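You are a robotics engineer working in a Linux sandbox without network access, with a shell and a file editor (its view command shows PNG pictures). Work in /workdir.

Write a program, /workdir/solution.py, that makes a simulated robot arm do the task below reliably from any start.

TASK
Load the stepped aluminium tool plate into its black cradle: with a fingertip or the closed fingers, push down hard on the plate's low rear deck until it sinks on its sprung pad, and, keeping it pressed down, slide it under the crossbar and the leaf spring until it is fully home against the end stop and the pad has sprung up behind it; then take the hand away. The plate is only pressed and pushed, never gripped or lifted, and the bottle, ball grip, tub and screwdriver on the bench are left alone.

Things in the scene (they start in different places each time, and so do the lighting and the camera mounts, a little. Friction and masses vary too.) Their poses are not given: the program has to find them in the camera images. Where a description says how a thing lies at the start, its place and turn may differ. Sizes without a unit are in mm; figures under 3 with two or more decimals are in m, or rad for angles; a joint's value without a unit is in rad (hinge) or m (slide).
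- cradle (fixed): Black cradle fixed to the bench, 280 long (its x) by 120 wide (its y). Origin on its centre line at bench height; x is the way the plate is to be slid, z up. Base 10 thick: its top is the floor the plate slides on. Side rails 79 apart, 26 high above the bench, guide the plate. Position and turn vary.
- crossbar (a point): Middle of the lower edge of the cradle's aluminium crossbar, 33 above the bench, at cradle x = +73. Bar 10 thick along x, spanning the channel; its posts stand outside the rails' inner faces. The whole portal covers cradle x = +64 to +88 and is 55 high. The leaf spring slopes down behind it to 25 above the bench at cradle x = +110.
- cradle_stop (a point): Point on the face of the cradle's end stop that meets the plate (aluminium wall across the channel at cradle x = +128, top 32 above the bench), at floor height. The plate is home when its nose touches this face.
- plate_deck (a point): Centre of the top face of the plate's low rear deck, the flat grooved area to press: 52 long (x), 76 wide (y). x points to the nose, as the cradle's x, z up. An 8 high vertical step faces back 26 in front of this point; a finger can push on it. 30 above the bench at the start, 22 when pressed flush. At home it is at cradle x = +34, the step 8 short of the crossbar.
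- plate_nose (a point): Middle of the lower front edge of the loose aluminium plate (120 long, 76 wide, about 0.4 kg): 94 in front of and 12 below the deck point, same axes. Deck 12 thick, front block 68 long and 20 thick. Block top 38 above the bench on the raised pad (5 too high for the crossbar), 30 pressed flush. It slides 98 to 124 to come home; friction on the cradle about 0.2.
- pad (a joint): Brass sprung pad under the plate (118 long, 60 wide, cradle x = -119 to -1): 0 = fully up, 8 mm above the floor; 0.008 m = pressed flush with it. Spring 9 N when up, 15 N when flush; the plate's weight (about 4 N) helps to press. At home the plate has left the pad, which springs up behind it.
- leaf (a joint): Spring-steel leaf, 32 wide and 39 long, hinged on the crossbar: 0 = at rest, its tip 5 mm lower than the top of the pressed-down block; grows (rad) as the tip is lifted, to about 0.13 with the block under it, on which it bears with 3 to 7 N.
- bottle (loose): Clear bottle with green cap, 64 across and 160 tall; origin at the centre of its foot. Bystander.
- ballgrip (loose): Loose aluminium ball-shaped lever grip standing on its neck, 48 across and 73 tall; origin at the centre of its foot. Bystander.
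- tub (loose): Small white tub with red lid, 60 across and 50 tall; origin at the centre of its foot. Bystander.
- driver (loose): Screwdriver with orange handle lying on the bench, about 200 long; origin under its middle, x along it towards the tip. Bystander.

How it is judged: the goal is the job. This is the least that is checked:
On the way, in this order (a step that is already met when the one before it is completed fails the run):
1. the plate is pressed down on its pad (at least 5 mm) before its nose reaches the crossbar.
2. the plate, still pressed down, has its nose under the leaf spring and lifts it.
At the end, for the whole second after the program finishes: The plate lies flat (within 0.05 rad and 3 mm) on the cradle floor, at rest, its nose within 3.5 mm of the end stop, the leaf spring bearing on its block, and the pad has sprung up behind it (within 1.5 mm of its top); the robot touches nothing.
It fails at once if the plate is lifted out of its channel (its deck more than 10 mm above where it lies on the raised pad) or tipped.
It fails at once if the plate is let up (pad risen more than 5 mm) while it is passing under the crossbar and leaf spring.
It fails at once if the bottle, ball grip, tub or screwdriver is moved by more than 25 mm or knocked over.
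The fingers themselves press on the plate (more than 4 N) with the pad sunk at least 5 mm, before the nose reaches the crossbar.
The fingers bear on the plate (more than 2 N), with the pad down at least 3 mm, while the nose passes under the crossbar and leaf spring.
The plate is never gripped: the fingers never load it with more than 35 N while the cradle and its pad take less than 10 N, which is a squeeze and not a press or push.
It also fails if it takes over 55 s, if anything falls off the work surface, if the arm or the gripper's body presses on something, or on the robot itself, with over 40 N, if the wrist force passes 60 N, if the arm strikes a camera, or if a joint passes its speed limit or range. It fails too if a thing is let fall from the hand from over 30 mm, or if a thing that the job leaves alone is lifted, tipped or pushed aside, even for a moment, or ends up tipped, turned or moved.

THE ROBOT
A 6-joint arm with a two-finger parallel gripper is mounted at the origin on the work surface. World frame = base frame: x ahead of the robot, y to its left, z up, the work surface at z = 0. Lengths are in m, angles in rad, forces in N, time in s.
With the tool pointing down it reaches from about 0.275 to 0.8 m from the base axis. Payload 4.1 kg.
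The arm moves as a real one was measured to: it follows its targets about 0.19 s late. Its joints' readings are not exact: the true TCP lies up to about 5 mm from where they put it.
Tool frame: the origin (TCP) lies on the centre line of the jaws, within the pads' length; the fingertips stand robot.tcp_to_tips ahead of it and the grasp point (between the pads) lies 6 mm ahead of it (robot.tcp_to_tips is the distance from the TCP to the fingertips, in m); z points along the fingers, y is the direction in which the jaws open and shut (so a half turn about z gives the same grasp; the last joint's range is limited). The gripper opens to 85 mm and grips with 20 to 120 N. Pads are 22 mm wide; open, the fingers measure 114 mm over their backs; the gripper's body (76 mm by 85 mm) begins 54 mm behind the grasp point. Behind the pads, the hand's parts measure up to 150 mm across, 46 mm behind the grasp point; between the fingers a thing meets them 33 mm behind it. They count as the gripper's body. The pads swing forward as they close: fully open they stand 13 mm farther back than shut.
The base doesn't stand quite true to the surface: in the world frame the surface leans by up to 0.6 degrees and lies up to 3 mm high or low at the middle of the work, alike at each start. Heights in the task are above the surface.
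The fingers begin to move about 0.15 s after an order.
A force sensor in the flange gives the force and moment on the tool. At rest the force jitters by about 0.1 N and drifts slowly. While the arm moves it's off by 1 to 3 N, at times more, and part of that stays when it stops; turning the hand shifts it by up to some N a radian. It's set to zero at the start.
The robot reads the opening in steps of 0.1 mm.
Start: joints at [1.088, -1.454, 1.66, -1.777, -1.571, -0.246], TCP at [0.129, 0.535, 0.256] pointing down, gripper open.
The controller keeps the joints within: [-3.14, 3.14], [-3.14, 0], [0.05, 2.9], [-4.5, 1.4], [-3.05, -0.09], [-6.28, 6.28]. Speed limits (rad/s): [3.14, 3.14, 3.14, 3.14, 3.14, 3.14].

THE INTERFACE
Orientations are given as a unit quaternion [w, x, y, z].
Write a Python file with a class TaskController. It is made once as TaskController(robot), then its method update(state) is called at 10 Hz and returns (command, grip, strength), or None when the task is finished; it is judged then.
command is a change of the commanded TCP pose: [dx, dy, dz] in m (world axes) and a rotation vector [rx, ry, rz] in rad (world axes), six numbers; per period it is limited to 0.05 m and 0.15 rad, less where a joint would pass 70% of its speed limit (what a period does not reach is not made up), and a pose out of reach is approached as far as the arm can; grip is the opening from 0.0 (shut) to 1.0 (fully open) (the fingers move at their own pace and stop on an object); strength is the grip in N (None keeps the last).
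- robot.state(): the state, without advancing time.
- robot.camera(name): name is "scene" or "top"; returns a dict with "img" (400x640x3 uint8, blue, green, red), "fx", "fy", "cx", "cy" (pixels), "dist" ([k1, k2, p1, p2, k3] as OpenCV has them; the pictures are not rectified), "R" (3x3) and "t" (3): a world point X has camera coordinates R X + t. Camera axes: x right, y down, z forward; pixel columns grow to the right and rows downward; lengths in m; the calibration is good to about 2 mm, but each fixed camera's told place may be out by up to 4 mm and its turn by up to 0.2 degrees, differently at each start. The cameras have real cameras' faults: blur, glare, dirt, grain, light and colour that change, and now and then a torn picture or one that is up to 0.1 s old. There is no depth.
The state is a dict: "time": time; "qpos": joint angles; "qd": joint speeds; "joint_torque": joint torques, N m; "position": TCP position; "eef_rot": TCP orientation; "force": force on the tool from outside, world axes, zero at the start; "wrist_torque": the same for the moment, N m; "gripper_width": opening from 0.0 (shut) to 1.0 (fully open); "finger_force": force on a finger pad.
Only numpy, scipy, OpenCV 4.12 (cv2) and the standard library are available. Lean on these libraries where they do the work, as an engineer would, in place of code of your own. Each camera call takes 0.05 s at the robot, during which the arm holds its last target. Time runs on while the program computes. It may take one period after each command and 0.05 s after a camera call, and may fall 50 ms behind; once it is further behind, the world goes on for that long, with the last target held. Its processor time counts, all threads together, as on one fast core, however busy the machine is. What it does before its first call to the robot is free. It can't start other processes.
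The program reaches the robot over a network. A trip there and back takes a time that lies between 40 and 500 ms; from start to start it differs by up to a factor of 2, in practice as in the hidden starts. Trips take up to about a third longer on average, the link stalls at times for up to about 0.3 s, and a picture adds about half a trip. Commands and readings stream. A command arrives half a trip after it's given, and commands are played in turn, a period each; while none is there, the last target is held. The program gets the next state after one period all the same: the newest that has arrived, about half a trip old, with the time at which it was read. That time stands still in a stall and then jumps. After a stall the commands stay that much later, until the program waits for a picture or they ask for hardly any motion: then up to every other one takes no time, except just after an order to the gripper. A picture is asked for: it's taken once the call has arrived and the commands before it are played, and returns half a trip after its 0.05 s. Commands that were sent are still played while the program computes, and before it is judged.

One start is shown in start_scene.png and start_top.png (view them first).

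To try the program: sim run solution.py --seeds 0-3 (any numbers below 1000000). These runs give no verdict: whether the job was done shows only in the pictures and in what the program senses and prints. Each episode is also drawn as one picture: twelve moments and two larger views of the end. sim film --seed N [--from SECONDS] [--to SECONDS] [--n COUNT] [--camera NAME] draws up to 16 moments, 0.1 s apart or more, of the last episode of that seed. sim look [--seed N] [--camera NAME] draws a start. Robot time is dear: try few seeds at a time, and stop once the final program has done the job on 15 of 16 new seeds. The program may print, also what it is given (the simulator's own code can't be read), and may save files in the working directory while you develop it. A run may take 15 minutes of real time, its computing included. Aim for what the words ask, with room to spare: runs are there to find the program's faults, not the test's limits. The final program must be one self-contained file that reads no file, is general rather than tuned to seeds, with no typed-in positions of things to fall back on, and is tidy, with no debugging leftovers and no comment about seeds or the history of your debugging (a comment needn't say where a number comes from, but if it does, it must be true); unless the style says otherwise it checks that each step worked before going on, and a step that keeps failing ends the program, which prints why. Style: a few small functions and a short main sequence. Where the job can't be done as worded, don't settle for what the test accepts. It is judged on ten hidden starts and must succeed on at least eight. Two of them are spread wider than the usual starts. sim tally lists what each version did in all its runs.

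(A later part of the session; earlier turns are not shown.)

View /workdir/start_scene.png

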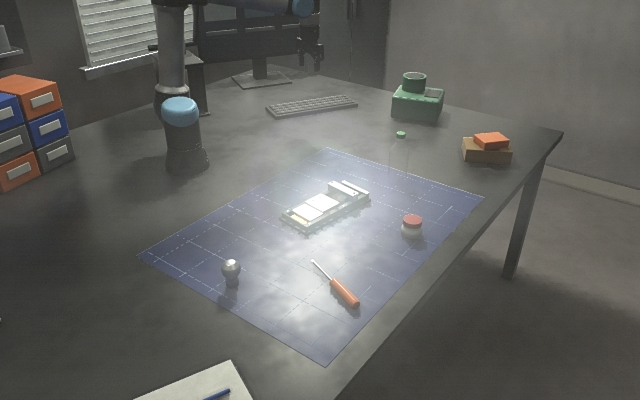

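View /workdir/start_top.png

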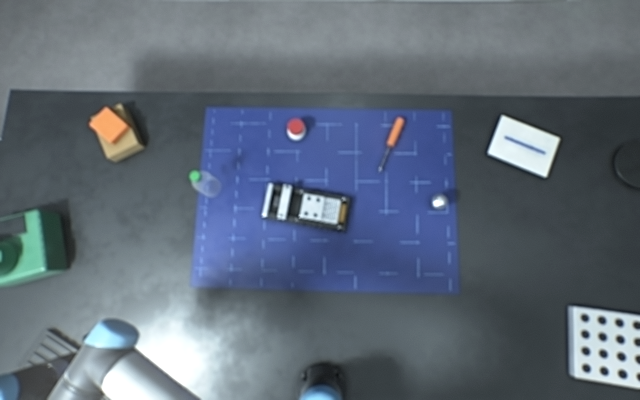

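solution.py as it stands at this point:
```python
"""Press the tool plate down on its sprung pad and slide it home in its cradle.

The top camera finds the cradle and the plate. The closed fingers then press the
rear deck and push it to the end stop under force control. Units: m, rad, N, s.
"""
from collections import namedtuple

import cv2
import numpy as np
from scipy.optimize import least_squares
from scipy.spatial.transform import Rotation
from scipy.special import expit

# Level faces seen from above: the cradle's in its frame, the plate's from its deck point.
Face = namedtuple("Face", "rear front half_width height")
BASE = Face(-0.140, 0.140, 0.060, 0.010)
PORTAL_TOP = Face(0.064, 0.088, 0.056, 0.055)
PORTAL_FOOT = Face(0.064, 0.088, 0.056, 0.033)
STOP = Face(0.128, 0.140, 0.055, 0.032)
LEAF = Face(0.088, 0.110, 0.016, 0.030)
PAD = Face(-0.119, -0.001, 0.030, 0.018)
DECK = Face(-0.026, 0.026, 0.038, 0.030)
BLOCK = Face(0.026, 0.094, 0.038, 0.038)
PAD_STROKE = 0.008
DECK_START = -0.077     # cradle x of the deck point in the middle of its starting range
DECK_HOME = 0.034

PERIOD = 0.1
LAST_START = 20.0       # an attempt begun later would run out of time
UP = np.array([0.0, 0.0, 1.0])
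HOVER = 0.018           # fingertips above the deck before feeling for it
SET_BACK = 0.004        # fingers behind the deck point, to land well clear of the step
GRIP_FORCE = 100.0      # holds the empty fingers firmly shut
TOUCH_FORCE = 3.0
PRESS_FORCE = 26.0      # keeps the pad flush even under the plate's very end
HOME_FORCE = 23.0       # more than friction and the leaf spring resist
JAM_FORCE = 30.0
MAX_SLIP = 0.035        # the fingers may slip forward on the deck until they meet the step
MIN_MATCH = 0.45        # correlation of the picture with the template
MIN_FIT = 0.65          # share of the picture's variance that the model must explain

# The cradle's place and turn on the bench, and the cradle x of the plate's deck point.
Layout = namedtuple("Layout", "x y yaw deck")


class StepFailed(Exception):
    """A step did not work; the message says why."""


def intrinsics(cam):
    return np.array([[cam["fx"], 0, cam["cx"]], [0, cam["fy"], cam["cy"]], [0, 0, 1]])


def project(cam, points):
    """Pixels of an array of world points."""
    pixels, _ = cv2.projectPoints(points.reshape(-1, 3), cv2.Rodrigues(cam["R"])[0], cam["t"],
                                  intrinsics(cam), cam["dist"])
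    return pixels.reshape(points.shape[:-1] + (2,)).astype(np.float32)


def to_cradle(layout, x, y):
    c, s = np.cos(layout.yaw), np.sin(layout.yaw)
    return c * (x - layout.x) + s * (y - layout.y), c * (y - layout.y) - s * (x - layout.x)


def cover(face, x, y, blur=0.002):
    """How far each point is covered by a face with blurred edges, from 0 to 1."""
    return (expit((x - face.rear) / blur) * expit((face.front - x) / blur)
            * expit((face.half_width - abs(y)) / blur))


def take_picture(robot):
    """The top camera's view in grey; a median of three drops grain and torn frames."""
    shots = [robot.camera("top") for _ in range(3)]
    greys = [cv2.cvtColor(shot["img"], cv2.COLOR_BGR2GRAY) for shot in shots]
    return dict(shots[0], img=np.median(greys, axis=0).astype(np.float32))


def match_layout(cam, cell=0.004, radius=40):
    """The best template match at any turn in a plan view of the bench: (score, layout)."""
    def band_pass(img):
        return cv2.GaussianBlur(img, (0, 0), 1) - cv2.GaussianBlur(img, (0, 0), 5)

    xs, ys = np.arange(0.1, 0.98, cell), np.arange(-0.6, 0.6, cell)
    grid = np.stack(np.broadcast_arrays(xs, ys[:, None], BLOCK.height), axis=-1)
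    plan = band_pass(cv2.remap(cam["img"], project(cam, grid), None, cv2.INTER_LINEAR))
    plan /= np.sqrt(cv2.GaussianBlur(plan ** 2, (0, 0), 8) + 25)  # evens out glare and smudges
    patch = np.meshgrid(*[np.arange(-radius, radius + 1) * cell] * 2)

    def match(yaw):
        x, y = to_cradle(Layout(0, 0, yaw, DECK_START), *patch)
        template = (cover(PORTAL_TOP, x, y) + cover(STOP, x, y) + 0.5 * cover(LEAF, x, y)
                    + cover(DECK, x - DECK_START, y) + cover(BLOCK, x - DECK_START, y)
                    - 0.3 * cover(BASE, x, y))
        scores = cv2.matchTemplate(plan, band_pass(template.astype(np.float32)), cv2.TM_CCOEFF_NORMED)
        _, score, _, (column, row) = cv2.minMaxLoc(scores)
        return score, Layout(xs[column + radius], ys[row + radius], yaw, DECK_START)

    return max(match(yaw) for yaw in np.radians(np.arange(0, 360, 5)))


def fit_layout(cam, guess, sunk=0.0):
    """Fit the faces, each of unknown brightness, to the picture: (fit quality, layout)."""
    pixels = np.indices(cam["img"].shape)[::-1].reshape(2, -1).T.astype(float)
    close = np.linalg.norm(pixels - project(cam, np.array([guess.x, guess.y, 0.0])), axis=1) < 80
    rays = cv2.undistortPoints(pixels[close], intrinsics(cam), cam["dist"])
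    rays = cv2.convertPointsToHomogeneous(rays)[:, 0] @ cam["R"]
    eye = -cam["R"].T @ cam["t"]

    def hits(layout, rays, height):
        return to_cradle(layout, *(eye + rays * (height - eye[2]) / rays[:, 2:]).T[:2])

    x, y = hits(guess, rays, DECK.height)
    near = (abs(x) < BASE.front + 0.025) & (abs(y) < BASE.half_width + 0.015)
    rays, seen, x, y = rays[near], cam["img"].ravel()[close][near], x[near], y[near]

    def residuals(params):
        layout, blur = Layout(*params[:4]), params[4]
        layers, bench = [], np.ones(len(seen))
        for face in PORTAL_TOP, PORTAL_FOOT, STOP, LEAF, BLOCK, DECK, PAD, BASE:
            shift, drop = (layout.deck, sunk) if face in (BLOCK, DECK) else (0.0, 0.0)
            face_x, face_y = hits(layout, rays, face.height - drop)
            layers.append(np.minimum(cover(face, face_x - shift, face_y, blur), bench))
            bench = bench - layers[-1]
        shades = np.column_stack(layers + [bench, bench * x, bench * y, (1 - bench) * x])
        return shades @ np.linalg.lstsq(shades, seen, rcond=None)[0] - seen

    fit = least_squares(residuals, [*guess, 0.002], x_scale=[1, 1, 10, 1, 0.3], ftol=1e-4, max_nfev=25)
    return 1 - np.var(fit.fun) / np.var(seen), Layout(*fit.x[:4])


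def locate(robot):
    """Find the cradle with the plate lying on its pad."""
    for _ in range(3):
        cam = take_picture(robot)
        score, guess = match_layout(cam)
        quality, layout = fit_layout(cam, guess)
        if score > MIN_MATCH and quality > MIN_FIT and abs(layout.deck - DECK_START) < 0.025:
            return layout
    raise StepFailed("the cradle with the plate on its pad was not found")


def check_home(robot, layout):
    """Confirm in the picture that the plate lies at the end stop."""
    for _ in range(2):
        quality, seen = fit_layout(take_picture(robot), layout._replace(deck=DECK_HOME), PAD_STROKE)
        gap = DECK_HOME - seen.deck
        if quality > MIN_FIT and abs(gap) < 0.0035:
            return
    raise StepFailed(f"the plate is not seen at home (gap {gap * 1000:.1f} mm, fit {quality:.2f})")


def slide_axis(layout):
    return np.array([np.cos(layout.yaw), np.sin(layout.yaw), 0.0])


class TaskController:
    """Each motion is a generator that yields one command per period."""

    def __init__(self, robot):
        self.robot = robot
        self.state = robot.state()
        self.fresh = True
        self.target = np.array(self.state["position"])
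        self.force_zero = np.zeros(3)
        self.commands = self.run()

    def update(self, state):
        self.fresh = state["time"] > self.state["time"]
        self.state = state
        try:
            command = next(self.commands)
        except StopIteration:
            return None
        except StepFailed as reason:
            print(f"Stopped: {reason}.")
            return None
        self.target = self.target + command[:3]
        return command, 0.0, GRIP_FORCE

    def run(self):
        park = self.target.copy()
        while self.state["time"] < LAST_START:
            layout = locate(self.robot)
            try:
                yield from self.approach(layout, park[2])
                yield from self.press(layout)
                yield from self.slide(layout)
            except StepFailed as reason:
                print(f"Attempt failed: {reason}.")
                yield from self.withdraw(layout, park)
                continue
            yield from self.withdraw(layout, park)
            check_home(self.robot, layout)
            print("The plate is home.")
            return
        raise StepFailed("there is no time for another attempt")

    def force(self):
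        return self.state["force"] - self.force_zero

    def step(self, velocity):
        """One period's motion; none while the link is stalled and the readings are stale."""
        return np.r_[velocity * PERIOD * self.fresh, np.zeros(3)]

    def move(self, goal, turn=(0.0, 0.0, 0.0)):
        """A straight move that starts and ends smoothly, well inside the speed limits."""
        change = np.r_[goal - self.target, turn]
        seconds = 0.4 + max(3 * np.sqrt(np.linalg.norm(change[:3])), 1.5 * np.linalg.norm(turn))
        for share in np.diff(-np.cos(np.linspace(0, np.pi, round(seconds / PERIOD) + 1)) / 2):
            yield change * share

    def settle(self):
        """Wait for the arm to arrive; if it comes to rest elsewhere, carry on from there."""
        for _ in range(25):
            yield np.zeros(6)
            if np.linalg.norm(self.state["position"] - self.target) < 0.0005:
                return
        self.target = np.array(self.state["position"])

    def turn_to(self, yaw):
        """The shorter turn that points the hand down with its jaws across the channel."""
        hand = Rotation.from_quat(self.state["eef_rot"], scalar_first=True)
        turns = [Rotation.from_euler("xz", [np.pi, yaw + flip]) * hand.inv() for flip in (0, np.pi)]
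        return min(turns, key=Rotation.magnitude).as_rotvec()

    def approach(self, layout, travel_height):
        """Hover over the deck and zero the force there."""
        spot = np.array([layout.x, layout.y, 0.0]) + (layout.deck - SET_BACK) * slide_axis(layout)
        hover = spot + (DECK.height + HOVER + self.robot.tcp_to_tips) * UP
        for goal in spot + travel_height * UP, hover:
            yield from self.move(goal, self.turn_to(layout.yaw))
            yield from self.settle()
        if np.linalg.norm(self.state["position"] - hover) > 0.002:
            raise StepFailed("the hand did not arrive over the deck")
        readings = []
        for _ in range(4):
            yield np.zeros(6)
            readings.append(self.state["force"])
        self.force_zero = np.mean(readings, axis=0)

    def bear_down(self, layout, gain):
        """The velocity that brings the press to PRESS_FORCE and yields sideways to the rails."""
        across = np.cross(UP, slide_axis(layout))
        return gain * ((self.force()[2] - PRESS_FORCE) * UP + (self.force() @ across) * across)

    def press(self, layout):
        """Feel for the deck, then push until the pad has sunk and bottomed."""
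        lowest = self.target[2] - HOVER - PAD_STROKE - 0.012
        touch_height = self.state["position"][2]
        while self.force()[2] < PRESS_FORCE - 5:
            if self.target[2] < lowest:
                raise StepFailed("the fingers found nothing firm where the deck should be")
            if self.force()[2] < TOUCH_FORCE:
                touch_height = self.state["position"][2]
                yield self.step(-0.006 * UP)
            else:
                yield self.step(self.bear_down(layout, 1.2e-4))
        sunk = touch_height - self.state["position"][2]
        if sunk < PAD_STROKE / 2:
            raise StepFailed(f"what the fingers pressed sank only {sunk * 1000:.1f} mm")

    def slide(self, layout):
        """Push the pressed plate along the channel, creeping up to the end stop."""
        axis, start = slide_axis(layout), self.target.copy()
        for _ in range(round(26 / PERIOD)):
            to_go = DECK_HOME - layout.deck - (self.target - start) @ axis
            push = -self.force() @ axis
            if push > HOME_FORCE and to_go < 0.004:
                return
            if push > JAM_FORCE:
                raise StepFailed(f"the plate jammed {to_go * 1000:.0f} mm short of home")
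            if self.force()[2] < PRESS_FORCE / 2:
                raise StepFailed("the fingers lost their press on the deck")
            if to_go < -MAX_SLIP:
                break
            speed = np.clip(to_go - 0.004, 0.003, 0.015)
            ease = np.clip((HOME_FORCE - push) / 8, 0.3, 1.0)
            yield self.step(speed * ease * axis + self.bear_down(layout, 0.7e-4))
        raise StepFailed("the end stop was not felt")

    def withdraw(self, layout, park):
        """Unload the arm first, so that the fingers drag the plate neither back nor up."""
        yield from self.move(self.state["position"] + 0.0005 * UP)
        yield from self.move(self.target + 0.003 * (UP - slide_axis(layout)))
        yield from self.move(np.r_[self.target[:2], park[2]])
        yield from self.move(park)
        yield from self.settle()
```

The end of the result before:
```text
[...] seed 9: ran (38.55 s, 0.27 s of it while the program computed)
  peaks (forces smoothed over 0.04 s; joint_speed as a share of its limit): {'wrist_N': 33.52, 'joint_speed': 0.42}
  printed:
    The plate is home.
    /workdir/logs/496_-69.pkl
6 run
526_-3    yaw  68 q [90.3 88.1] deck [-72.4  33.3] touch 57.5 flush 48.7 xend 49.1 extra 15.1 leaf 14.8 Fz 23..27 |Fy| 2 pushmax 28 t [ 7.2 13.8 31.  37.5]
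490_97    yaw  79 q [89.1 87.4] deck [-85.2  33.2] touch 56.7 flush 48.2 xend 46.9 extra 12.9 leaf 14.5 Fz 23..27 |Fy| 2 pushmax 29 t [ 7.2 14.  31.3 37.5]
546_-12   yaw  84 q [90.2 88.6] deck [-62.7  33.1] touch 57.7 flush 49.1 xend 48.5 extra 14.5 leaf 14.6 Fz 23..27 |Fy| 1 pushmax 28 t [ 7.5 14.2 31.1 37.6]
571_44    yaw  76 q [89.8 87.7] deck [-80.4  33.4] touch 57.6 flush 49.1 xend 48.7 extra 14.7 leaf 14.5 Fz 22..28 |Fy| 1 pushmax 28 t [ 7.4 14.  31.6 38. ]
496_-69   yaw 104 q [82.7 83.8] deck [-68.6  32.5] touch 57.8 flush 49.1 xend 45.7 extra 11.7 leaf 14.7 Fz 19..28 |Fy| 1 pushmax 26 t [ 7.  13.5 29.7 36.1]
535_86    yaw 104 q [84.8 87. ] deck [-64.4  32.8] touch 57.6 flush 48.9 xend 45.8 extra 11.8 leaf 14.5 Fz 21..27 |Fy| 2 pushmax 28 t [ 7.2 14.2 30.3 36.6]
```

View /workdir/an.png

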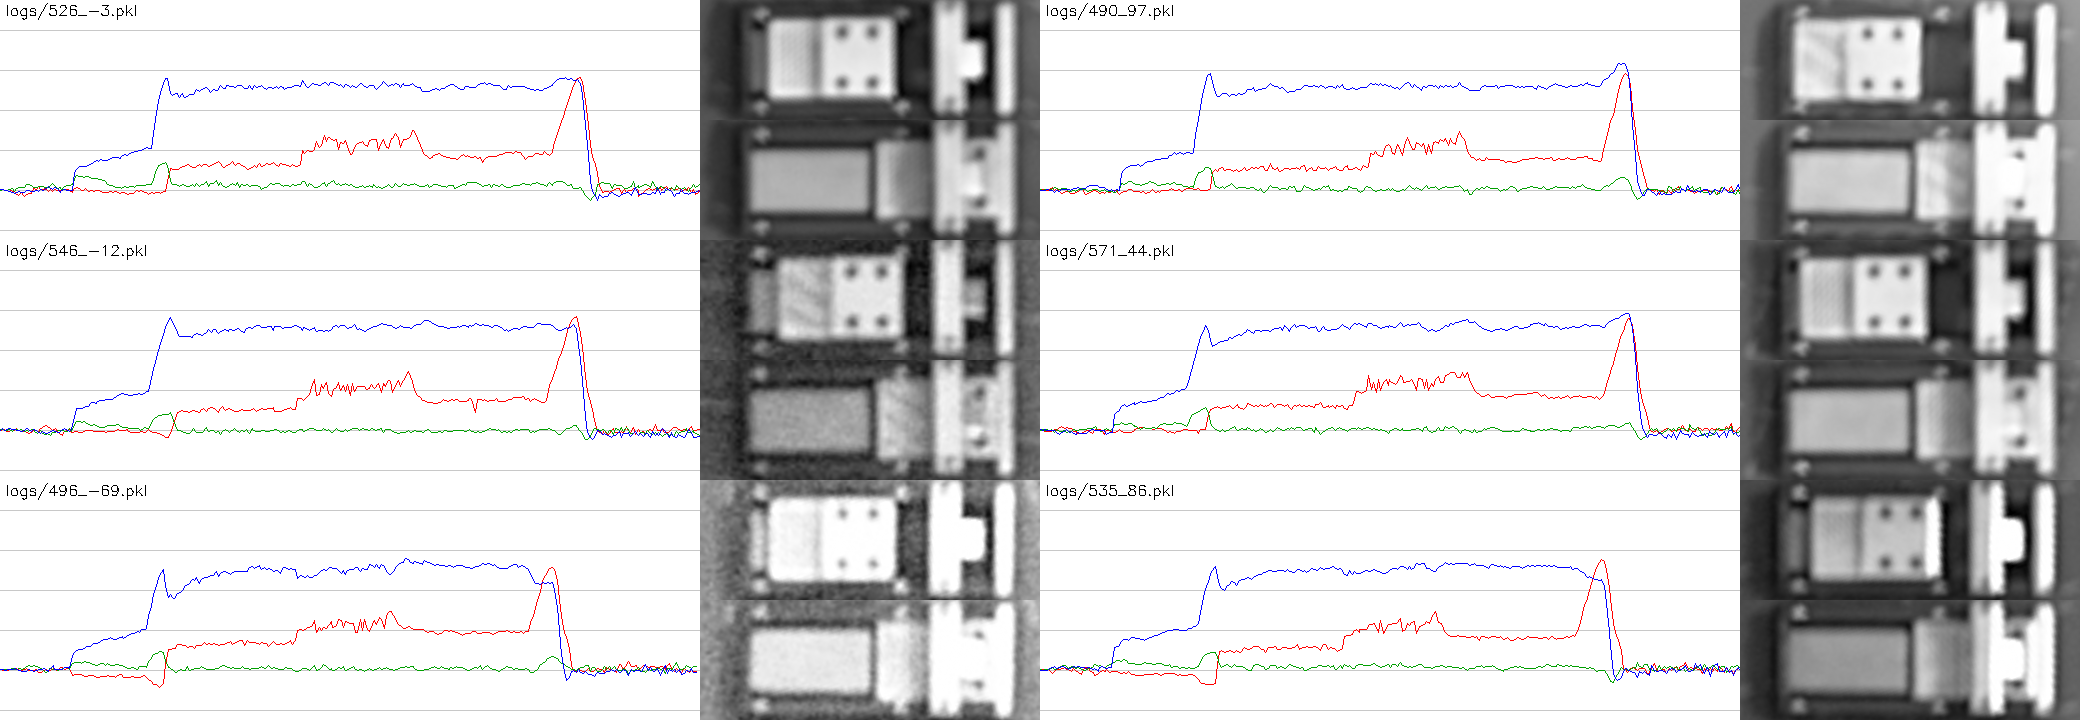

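```bash
cd /workdir; python3 - <<'E'
s=open('solution.py').read()
def between(a,b,new):
    global s
    i=s.index(a); j=s.index(b,i); s=s[:i]+new+s[j:]
between('    def run(self):','    def force(self):','''    def run(self):
        """The main sequence."""
        park = self.target.copy()
        layout = locate(self.robot)
        try:
            yield from self.engage(layout, park[2])
            yield from self.slide(layout)
        except StepFailed:
            yield from self.withdraw(layout, park)
            raise
        yield from self.withdraw(layout, park)
        check_home(self.robot, layout)
        print("The plate is home.")

''')
s=s.replace('''    def slide(self, layout):''','''    def engage(self, layout, travel_height):
        """Get the plate pressed down, with a second try if the first fails."""
        for _ in range(2):
            try:
                yield from self.approach(layout, travel_height)
                yield from self.press(layout)
                return
            except StepFailed as reason:
                print(f"Pressing failed: {reason}.")
        raise StepFailed("the plate could not be pressed down")

    def slide(self, layout):''')
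s=s.replace("LAST_START = 20.0       # an attempt begun later would run out of time\n","")
open('solution.py','w').write(s)
E
sed -n '145,300p' solution.py; sim run solution.py --seeds 100-107 | grep -v printed
```

```text
        quality, seen = fit_layout(take_picture(robot), layout._replace(deck=DECK_HOME), PAD_STROKE)
        gap = DECK_HOME - seen.deck
        if quality > MIN_FIT and abs(gap) < 0.0035:
            return
    raise StepFailed(f"the plate is not seen at home (gap {gap * 1000:.1f} mm, fit {quality:.2f})")


def slide_axis(layout):
    return np.array([np.cos(layout.yaw), np.sin(layout.yaw), 0.0])


class TaskController:
    """Each motion is a generator that yields one command per period."""

    def __init__(self, robot):
        self.robot = robot
        self.state = robot.state()
        self.fresh = True
        self.target = np.array(self.state["position"])
        self.force_zero = np.zeros(3)
        self.commands = self.run()

    def update(self, state):
        self.fresh = state["time"] > self.state["time"]
        self.state = state
        try:
            command = next(self.commands)
        except StopIteration:
            return None
        except StepFailed as reason:
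            print(f"Stopped: {reason}.")
            return None
        self.target = self.target + command[:3]
        return command, 0.0, GRIP_FORCE

    def run(self):
        """The main sequence."""
        park = self.target.copy()
        layout = locate(self.robot)
        try:
            yield from self.engage(layout, park[2])
            yield from self.slide(layout)
        except StepFailed:
            yield from self.withdraw(layout, park)
            raise
        yield from self.withdraw(layout, park)
        check_home(self.robot, layout)
        print("The plate is home.")

    def force(self):
        return self.state["force"] - self.force_zero

    def step(self, velocity):
        """One period's motion; none while the link is stalled and the readings are stale."""
        return np.r_[velocity * PERIOD * self.fresh, np.zeros(3)]

    def move(self, goal, turn=(0.0, 0.0, 0.0)):
        """A straight move that starts and ends smoothly, well inside the speed limits."""
        change = np.r_[goal - self.target, turn]
        seconds = 0.4 + max(3 * np.sqrt(np.linalg.norm(change[:3])), 1.5 * np.linalg.norm(turn))
        for share in np.diff(-np.cos(np.linspace(0, np.pi, round(seconds / PERIOD) + 1)) / 2):
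            yield change * share

    def settle(self):
        """Wait for the arm to arrive; if it comes to rest elsewhere, carry on from there."""
        for _ in range(25):
            yield np.zeros(6)
            if np.linalg.norm(self.state["position"] - self.target) < 0.0005:
                return
        self.target = np.array(self.state["position"])

    def turn_to(self, yaw):
        """The shorter turn that points the hand down with its jaws across the channel."""
        hand = Rotation.from_quat(self.state["eef_rot"], scalar_first=True)
        turns = [Rotation.from_euler("xz", [np.pi, yaw + flip]) * hand.inv() for flip in (0, np.pi)]
        return min(turns, key=Rotation.magnitude).as_rotvec()

    def approach(self, layout, travel_height):
        """Hover over the deck and zero the force there."""
        spot = np.array([layout.x, layout.y, 0.0]) + (layout.deck - SET_BACK) * slide_axis(layout)
        hover = spot + (DECK.height + HOVER + self.robot.tcp_to_tips) * UP
        for goal in spot + travel_height * UP, hover:
            yield from self.move(goal, self.turn_to(layout.yaw))
            yield from self.settle()
        if np.linalg.norm(self.state["position"] - hover) > 0.002:
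            raise StepFailed("the hand did not arrive over the deck")
        readings = []
        for _ in range(4):
            yield np.zeros(6)
            readings.append(self.state["force"])
        self.force_zero = np.mean(readings, axis=0)

    def bear_down(self, layout, gain):
        """The velocity that brings the press to PRESS_FORCE and yields sideways to the rails."""
        across = np.cross(UP, slide_axis(layout))
        return gain * ((self.force()[2] - PRESS_FORCE) * UP + (self.force() @ across) * across)

    def press(self, layout):
        """Feel for the deck, then push until the pad has sunk and bottomed."""
        lowest = self.target[2] - HOVER - PAD_STROKE - 0.012
        touch_height = self.state["position"][2]
        while self.force()[2] < PRESS_FORCE - 5:
            if self.target[2] < lowest:
                raise StepFailed("the fingers found nothing firm where the deck should be")
            if self.force()[2] < TOUCH_FORCE:
                touch_height = self.state["position"][2]
                yield self.step(-0.006 * UP)
            else:
                yield self.step(self.bear_down(layout, 1.2e-4))
        sunk = touch_height - self.state["position"][2]
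        if sunk < PAD_STROKE / 2:
            raise StepFailed(f"what the fingers pressed sank only {sunk * 1000:.1f} mm")

    def engage(self, layout, travel_height):
        """Get the plate pressed down, with a second try if the first fails."""
        for _ in range(2):
            try:
                yield from self.approach(layout, travel_height)
                yield from self.press(layout)
                return
            except StepFailed as reason:
                print(f"Pressing failed: {reason}.")
        raise StepFailed("the plate could not be pressed down")

    def slide(self, layout):
        """Push the pressed plate along the channel, creeping up to the end stop."""
        axis, start = slide_axis(layout), self.target.copy()
        for _ in range(round(26 / PERIOD)):
            to_go = DECK_HOME - layout.deck - (self.target - start) @ axis
            push = -self.force() @ axis
            if push > HOME_FORCE and to_go < 0.004:
                return
            if push > JAM_FORCE:
                raise StepFailed(f"the plate jammed {to_go * 1000:.0f} mm short of home")
            if self.force()[2] < PRESS_FORCE / 2:
                raise StepFailed("the fingers lost their press on the deck")
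            if to_go < -MAX_SLIP:
                break
            speed = np.clip(to_go - 0.004, 0.003, 0.015)
            ease = np.clip((HOME_FORCE - push) / 8, 0.3, 1.0)
            yield self.step(speed * ease * axis + self.bear_down(layout, 0.7e-4))
        raise StepFailed("the end stop was not felt")

    def withdraw(self, layout, park):
        """Unload the arm first, so that the fingers drag the plate neither back nor up."""
        yield from self.move(self.state["position"] + 0.0005 * UP)
        yield from self.move(self.target + 0.003 * (UP - slide_axis(layout)))
        yield from self.move(np.r_[self.target[:2], park[2]])
        yield from self.move(park)
        yield from self.settle()
seed 100: ran (41.33 s, 0.19 s of it while the program computed)
  peaks (forces smoothed over 0.04 s; joint_speed as a share of its limit): {'wrist_N': 43.97, 'joint_speed': 0.31}
    The plate is home.
seed 101: ran (40.23 s, 0.15 s of it while the program computed)
  peaks (forces smoothed over 0.04 s; joint_speed as a share of its limit): {'wrist_N': 34.73, 'joint_speed': 0.36}
    The plate is home.
seed 102: ran (37.04 s, 0.17 s of it while the program computed)
  peaks (forces smoothed over 0.04 s; joint_speed as a share of its limit): {'wrist_N': 39.2, 'joint_speed': 0.31}
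    The plate is home.
seed 103: ran (37.74 s, 0.3 s of it while the program computed)
  peaks (forces smoothed over 0.04 s; joint_speed as a share of its limit): {'wrist_N': 33.6, 'joint_speed': 0.42}
    The plate is home.
seed 104: ran (40.42 s, 0.18 s of it while the program computed)
  peaks (forces smoothed over 0.04 s; joint_speed as a share of its limit): {'wrist_N': 40.68, 'joint_speed': 0.32}
    The plate is home.
seed 105: ran (36.89 s, 0.13 s of it while the program computed)
  peaks (forces smoothed over 0.04 s; joint_speed as a share of its limit): {'wrist_N': 38.66, 'joint_speed': 0.31}
    The plate is home.
seed 106: ran (39.98 s, 0.22 s of it while the program computed)
  peaks (forces smoothed over 0.04 s; joint_speed as a share of its limit): {'wrist_N': 34.45, 'joint_speed': 0.38}
    The plate is home.
seed 107: ran (41.27 s, 0.17 s of it while the program computed)
  peaks (forces smoothed over 0.04 s; joint_speed as a share of its limit): {'wrist_N': 32.69, 'joint_speed': 0.39}
    The plate is home.
seed 100 drawn, picture: /workdir/pics/film_32_100.png
seed 101 drawn, picture: /workdir/pics/film_32_101.png
seed 102 drawn, picture: /workdir/pics/film_32_102.png
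seed 103 drawn, picture: /workdir/pics/film_32_103.png
seed 104 drawn, picture: /workdir/pics/film_32_104.png
seed 105 drawn, picture: /workdir/pics/film_32_105.png
seed 106 drawn, picture: /workdir/pics/film_32_106.png
seed 107 drawn, picture: /workdir/pics/film_32_107.png
8 run
```

```bash
cd /workdir; sim run solution.py --seeds 108-115 | grep -v -e printed -e drawn; python3 - <<'E'
import cv2,glob,numpy as np
ims=[cv2.imread(glob.glob('pics/film_*_%d.png'%s)[0]) for s in range(100,116)]
rows=[np.hstack([cv2.resize(i[0:225,0:300][70:200,60:280],None,fx=2,fy=2),i[675+110:675+370,600+60:600+560]]) for i in ims]
cv2.imwrite('e1.png',np.vstack([np.hstack(rows[i:i+2]) for i in range(0,16,2)]))
rows=[i[675+100:675+350,130:490] for i in ims]
cv2.imwrite('e2.png',cv2.resize(np.vstack([np.hstack(rows[i:i+4]) for i in range(0,16,4)]),None,fx=1.35,fy=1.35,interpolation=cv2.INTER_CUBIC))
E
sim tally
```

View /workdir/e1.png

View /workdir/e2.png

```text
seed 108: ran (40.62 s, 0.16 s of it while the program computed)
  peaks (forces smoothed over 0.04 s; joint_speed as a share of its limit): {'wrist_N': 41.6, 'joint_speed': 0.29}
    The plate is home.
seed 109: ran (41.77 s, 0.18 s of it while the program computed)
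  peaks (forces smoothed over 0.04 s; joint_speed as a share of its limit): {'wrist_N': 41.79, 'joint_speed': 0.31}
    The plate is home.
seed 110: ran (40.7 s, 0.15 s of it while the program computed)
  peaks (forces smoothed over 0.04 s; joint_speed as a share of its limit): {'wrist_N': 33.95, 'joint_speed': 0.33}
    The plate is home.
seed 111: ran (39.7 s, 0.12 s of it while the program computed)
  peaks (forces smoothed over 0.04 s; joint_speed as a share of its limit): {'wrist_N': 34.54, 'joint_speed': 0.35}
    The plate is home.
seed 112: ran (38.59 s, 0.27 s of it while the program computed)
  peaks (forces smoothed over 0.04 s; joint_speed as a share of its limit): {'wrist_N': 42.62, 'joint_speed': 0.28}
    The plate is home.
seed 113: ran (39.79 s, 0.17 s of it while the program computed)
  peaks (forces smoothed over 0.04 s; joint_speed as a share of its limit): {'wrist_N': 36.76, 'joint_speed': 0.33}
    The plate is home.
seed 114: ran (40.79 s, 0.16 s of it while the program computed)
  peaks (forces smoothed over 0.04 s; joint_speed as a share of its limit): {'wrist_N': 34.72, 'joint_speed': 0.33}
    The plate is home.
seed 115: ran (41.91 s, 0.26 s of it while the program computed)
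  peaks (forces smoothed over 0.04 s; joint_speed as a share of its limit): {'wrist_N': 34.2, 'joint_speed': 0.37}
    The plate is home.
8 run
version 1, cap.py: 2 runs, on seeds 0-1; peak wrist force 0 N, highest fall 0 mm, largest shift of a thing to be left alone 0 mm
version 2, cap.py: 10 runs, on seeds 2-11; peak wrist force 0 N, highest fall 0 mm, largest shift of a thing to be left alone 0 mm
version 3, exp.py: 1 runs, on seeds 0; peak wrist force 60 N, highest fall 0 mm, largest shift of a thing to be left alone 0 mm
version 4, exp.py: 1 runs, on seeds 0; peak wrist force 46 N, highest fall 1 mm, largest shift of a thing to be left alone 0 mm
version 5, dev.py: 4 runs, on seeds 0-3; peak wrist force 43 N, highest fall 0 mm, largest shift of a thing to be left alone 0 mm
version 6, dev.py: 6 runs, on seeds 4-9; peak wrist force 43 N, highest fall 0 mm, largest shift of a thing to be left alone 0 mm
version 7, solution.py as it stands: 16 runs, on seeds 100-115; peak wrist force 44 N, highest fall 0 mm, largest shift of a thing to be left alone 0 mm
```

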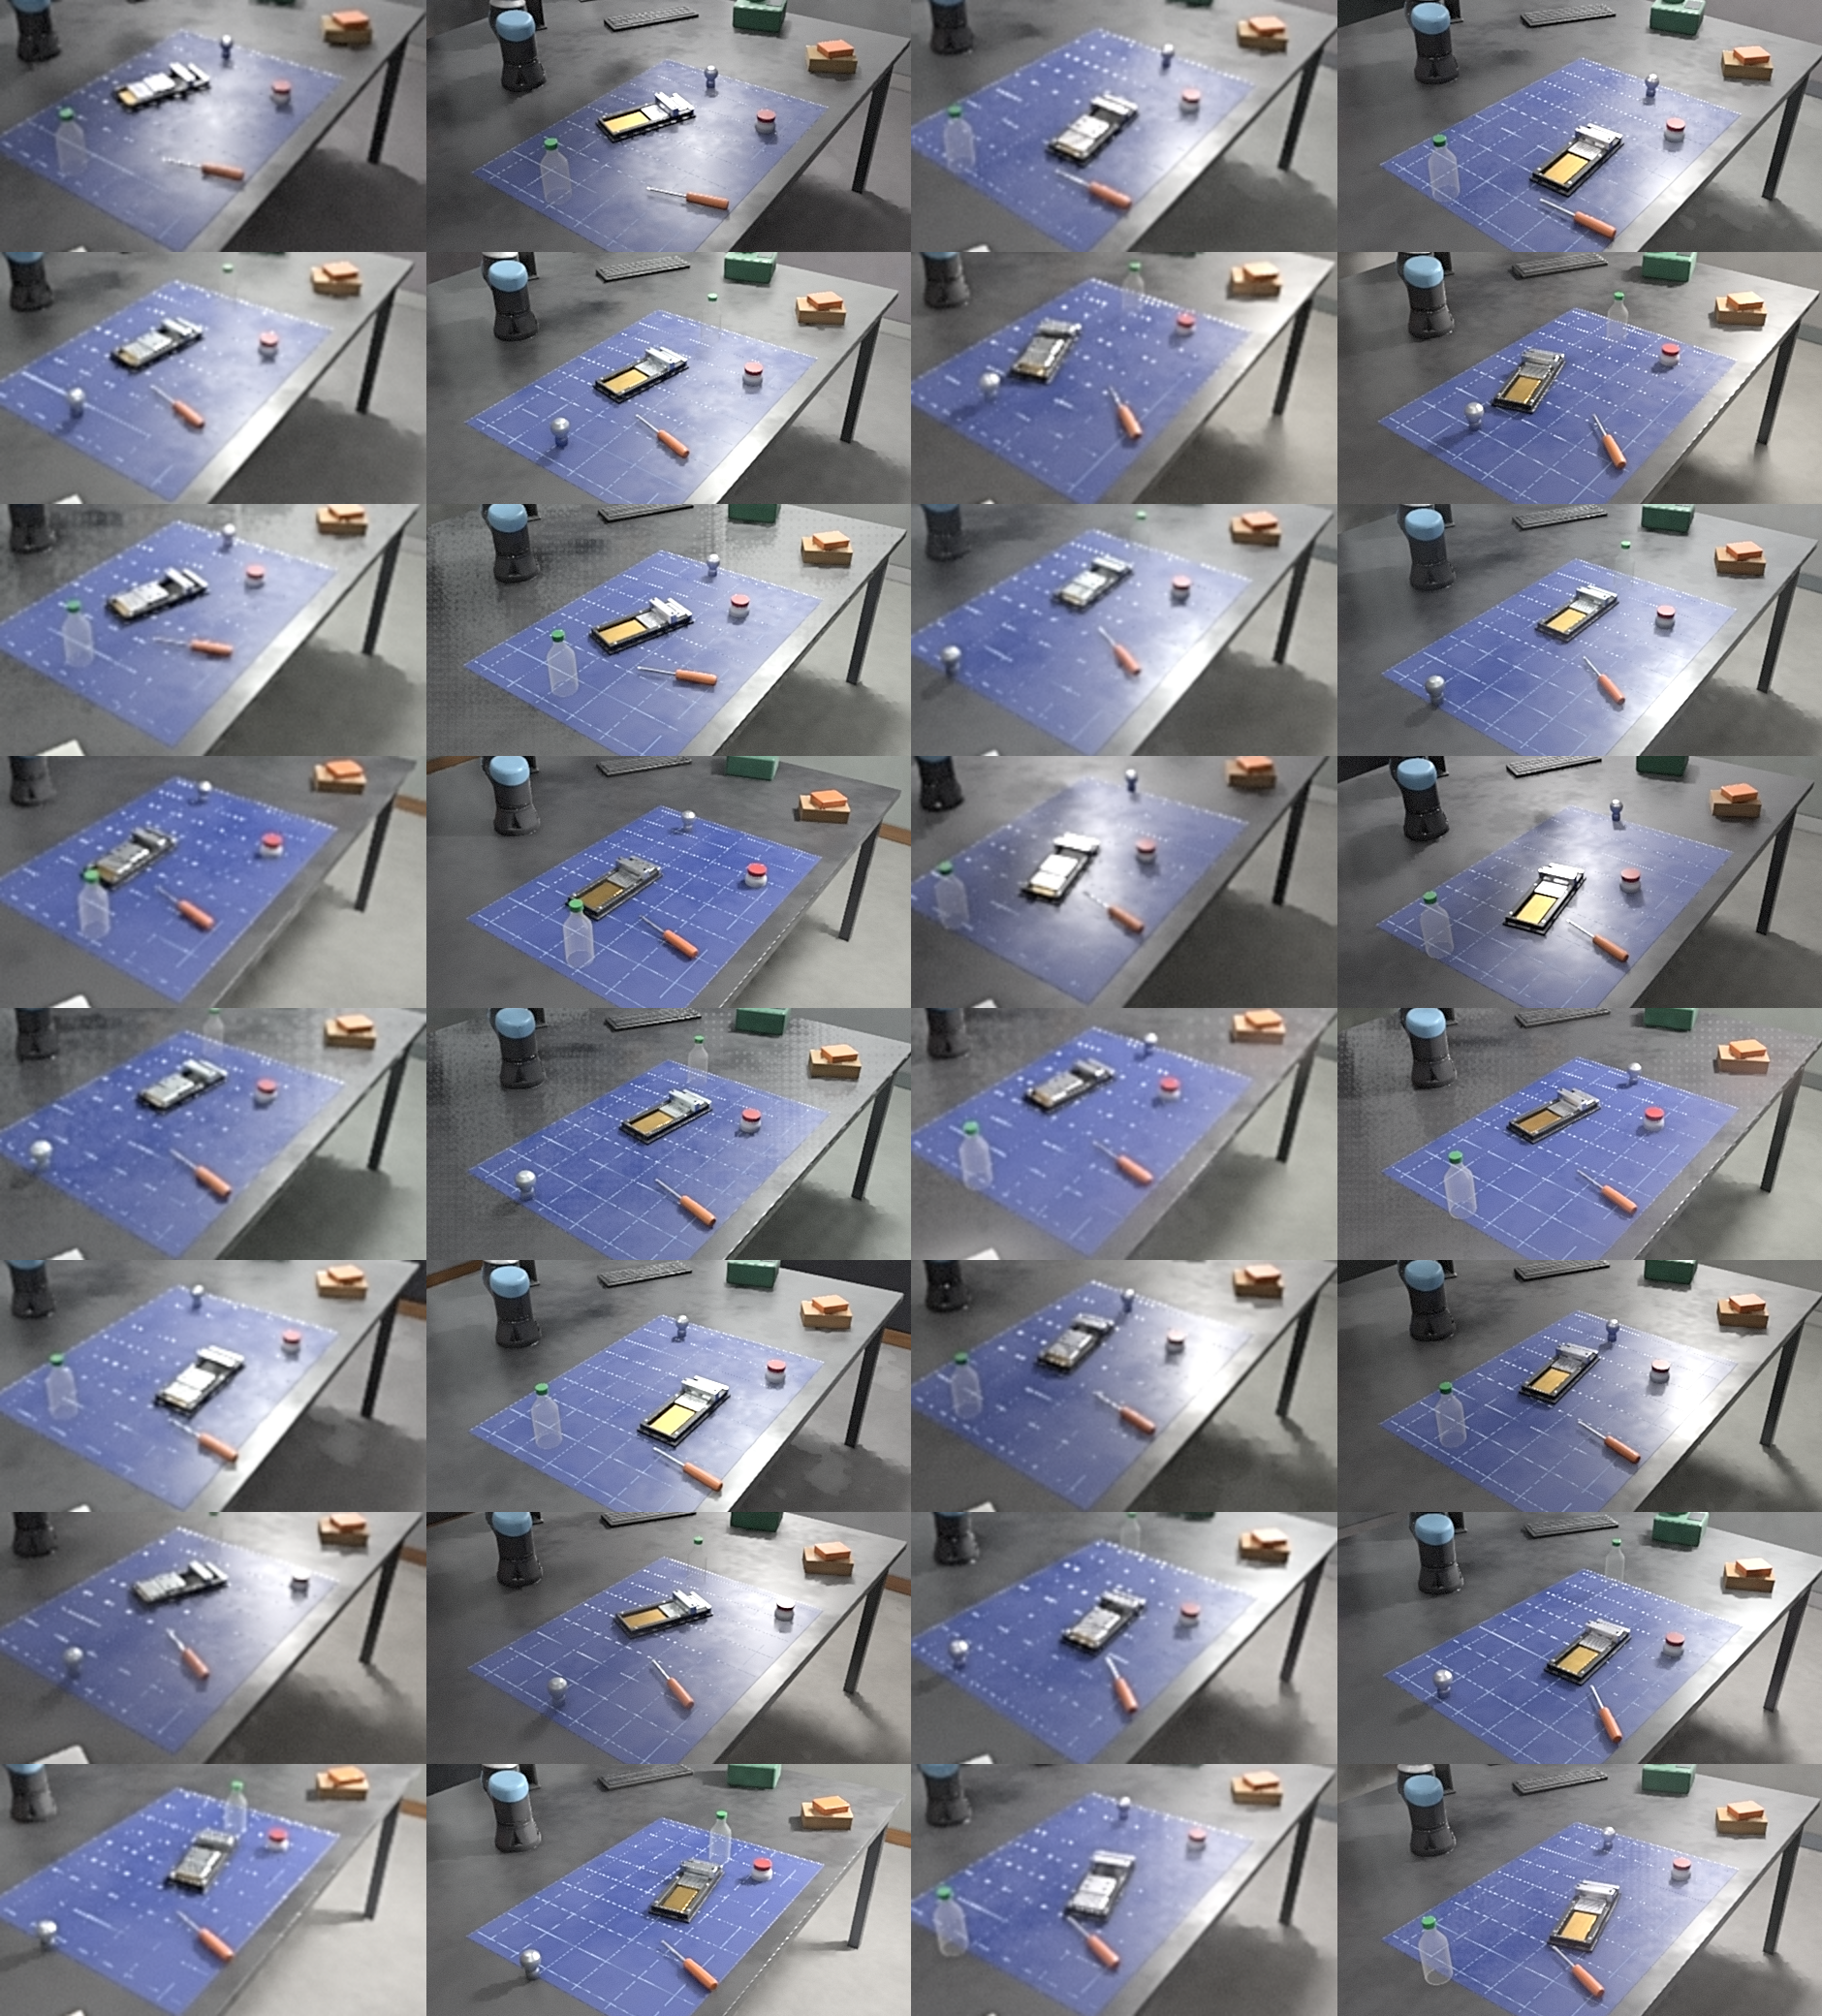

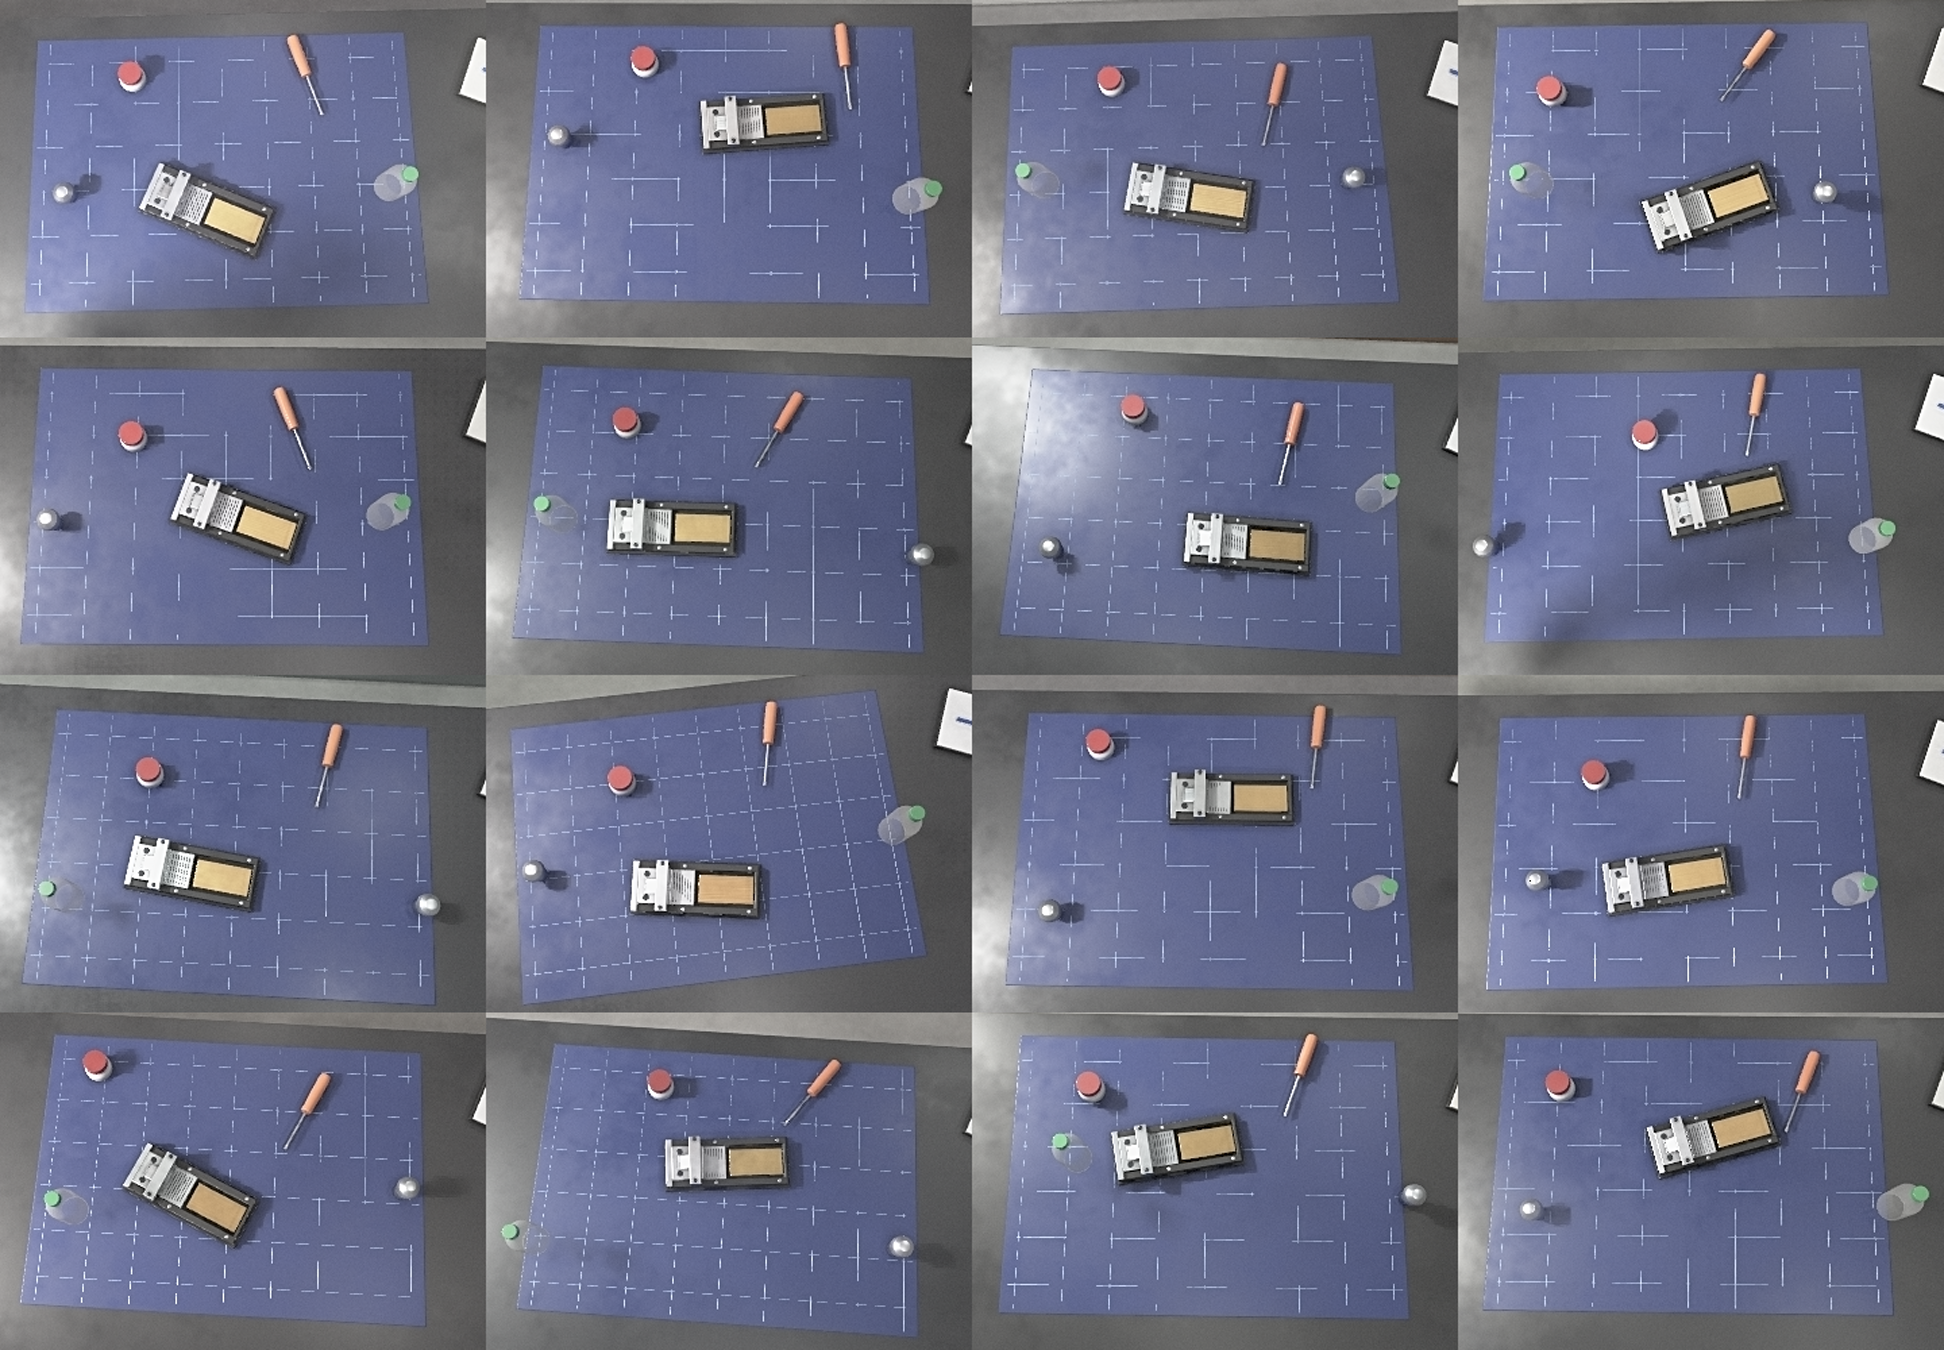

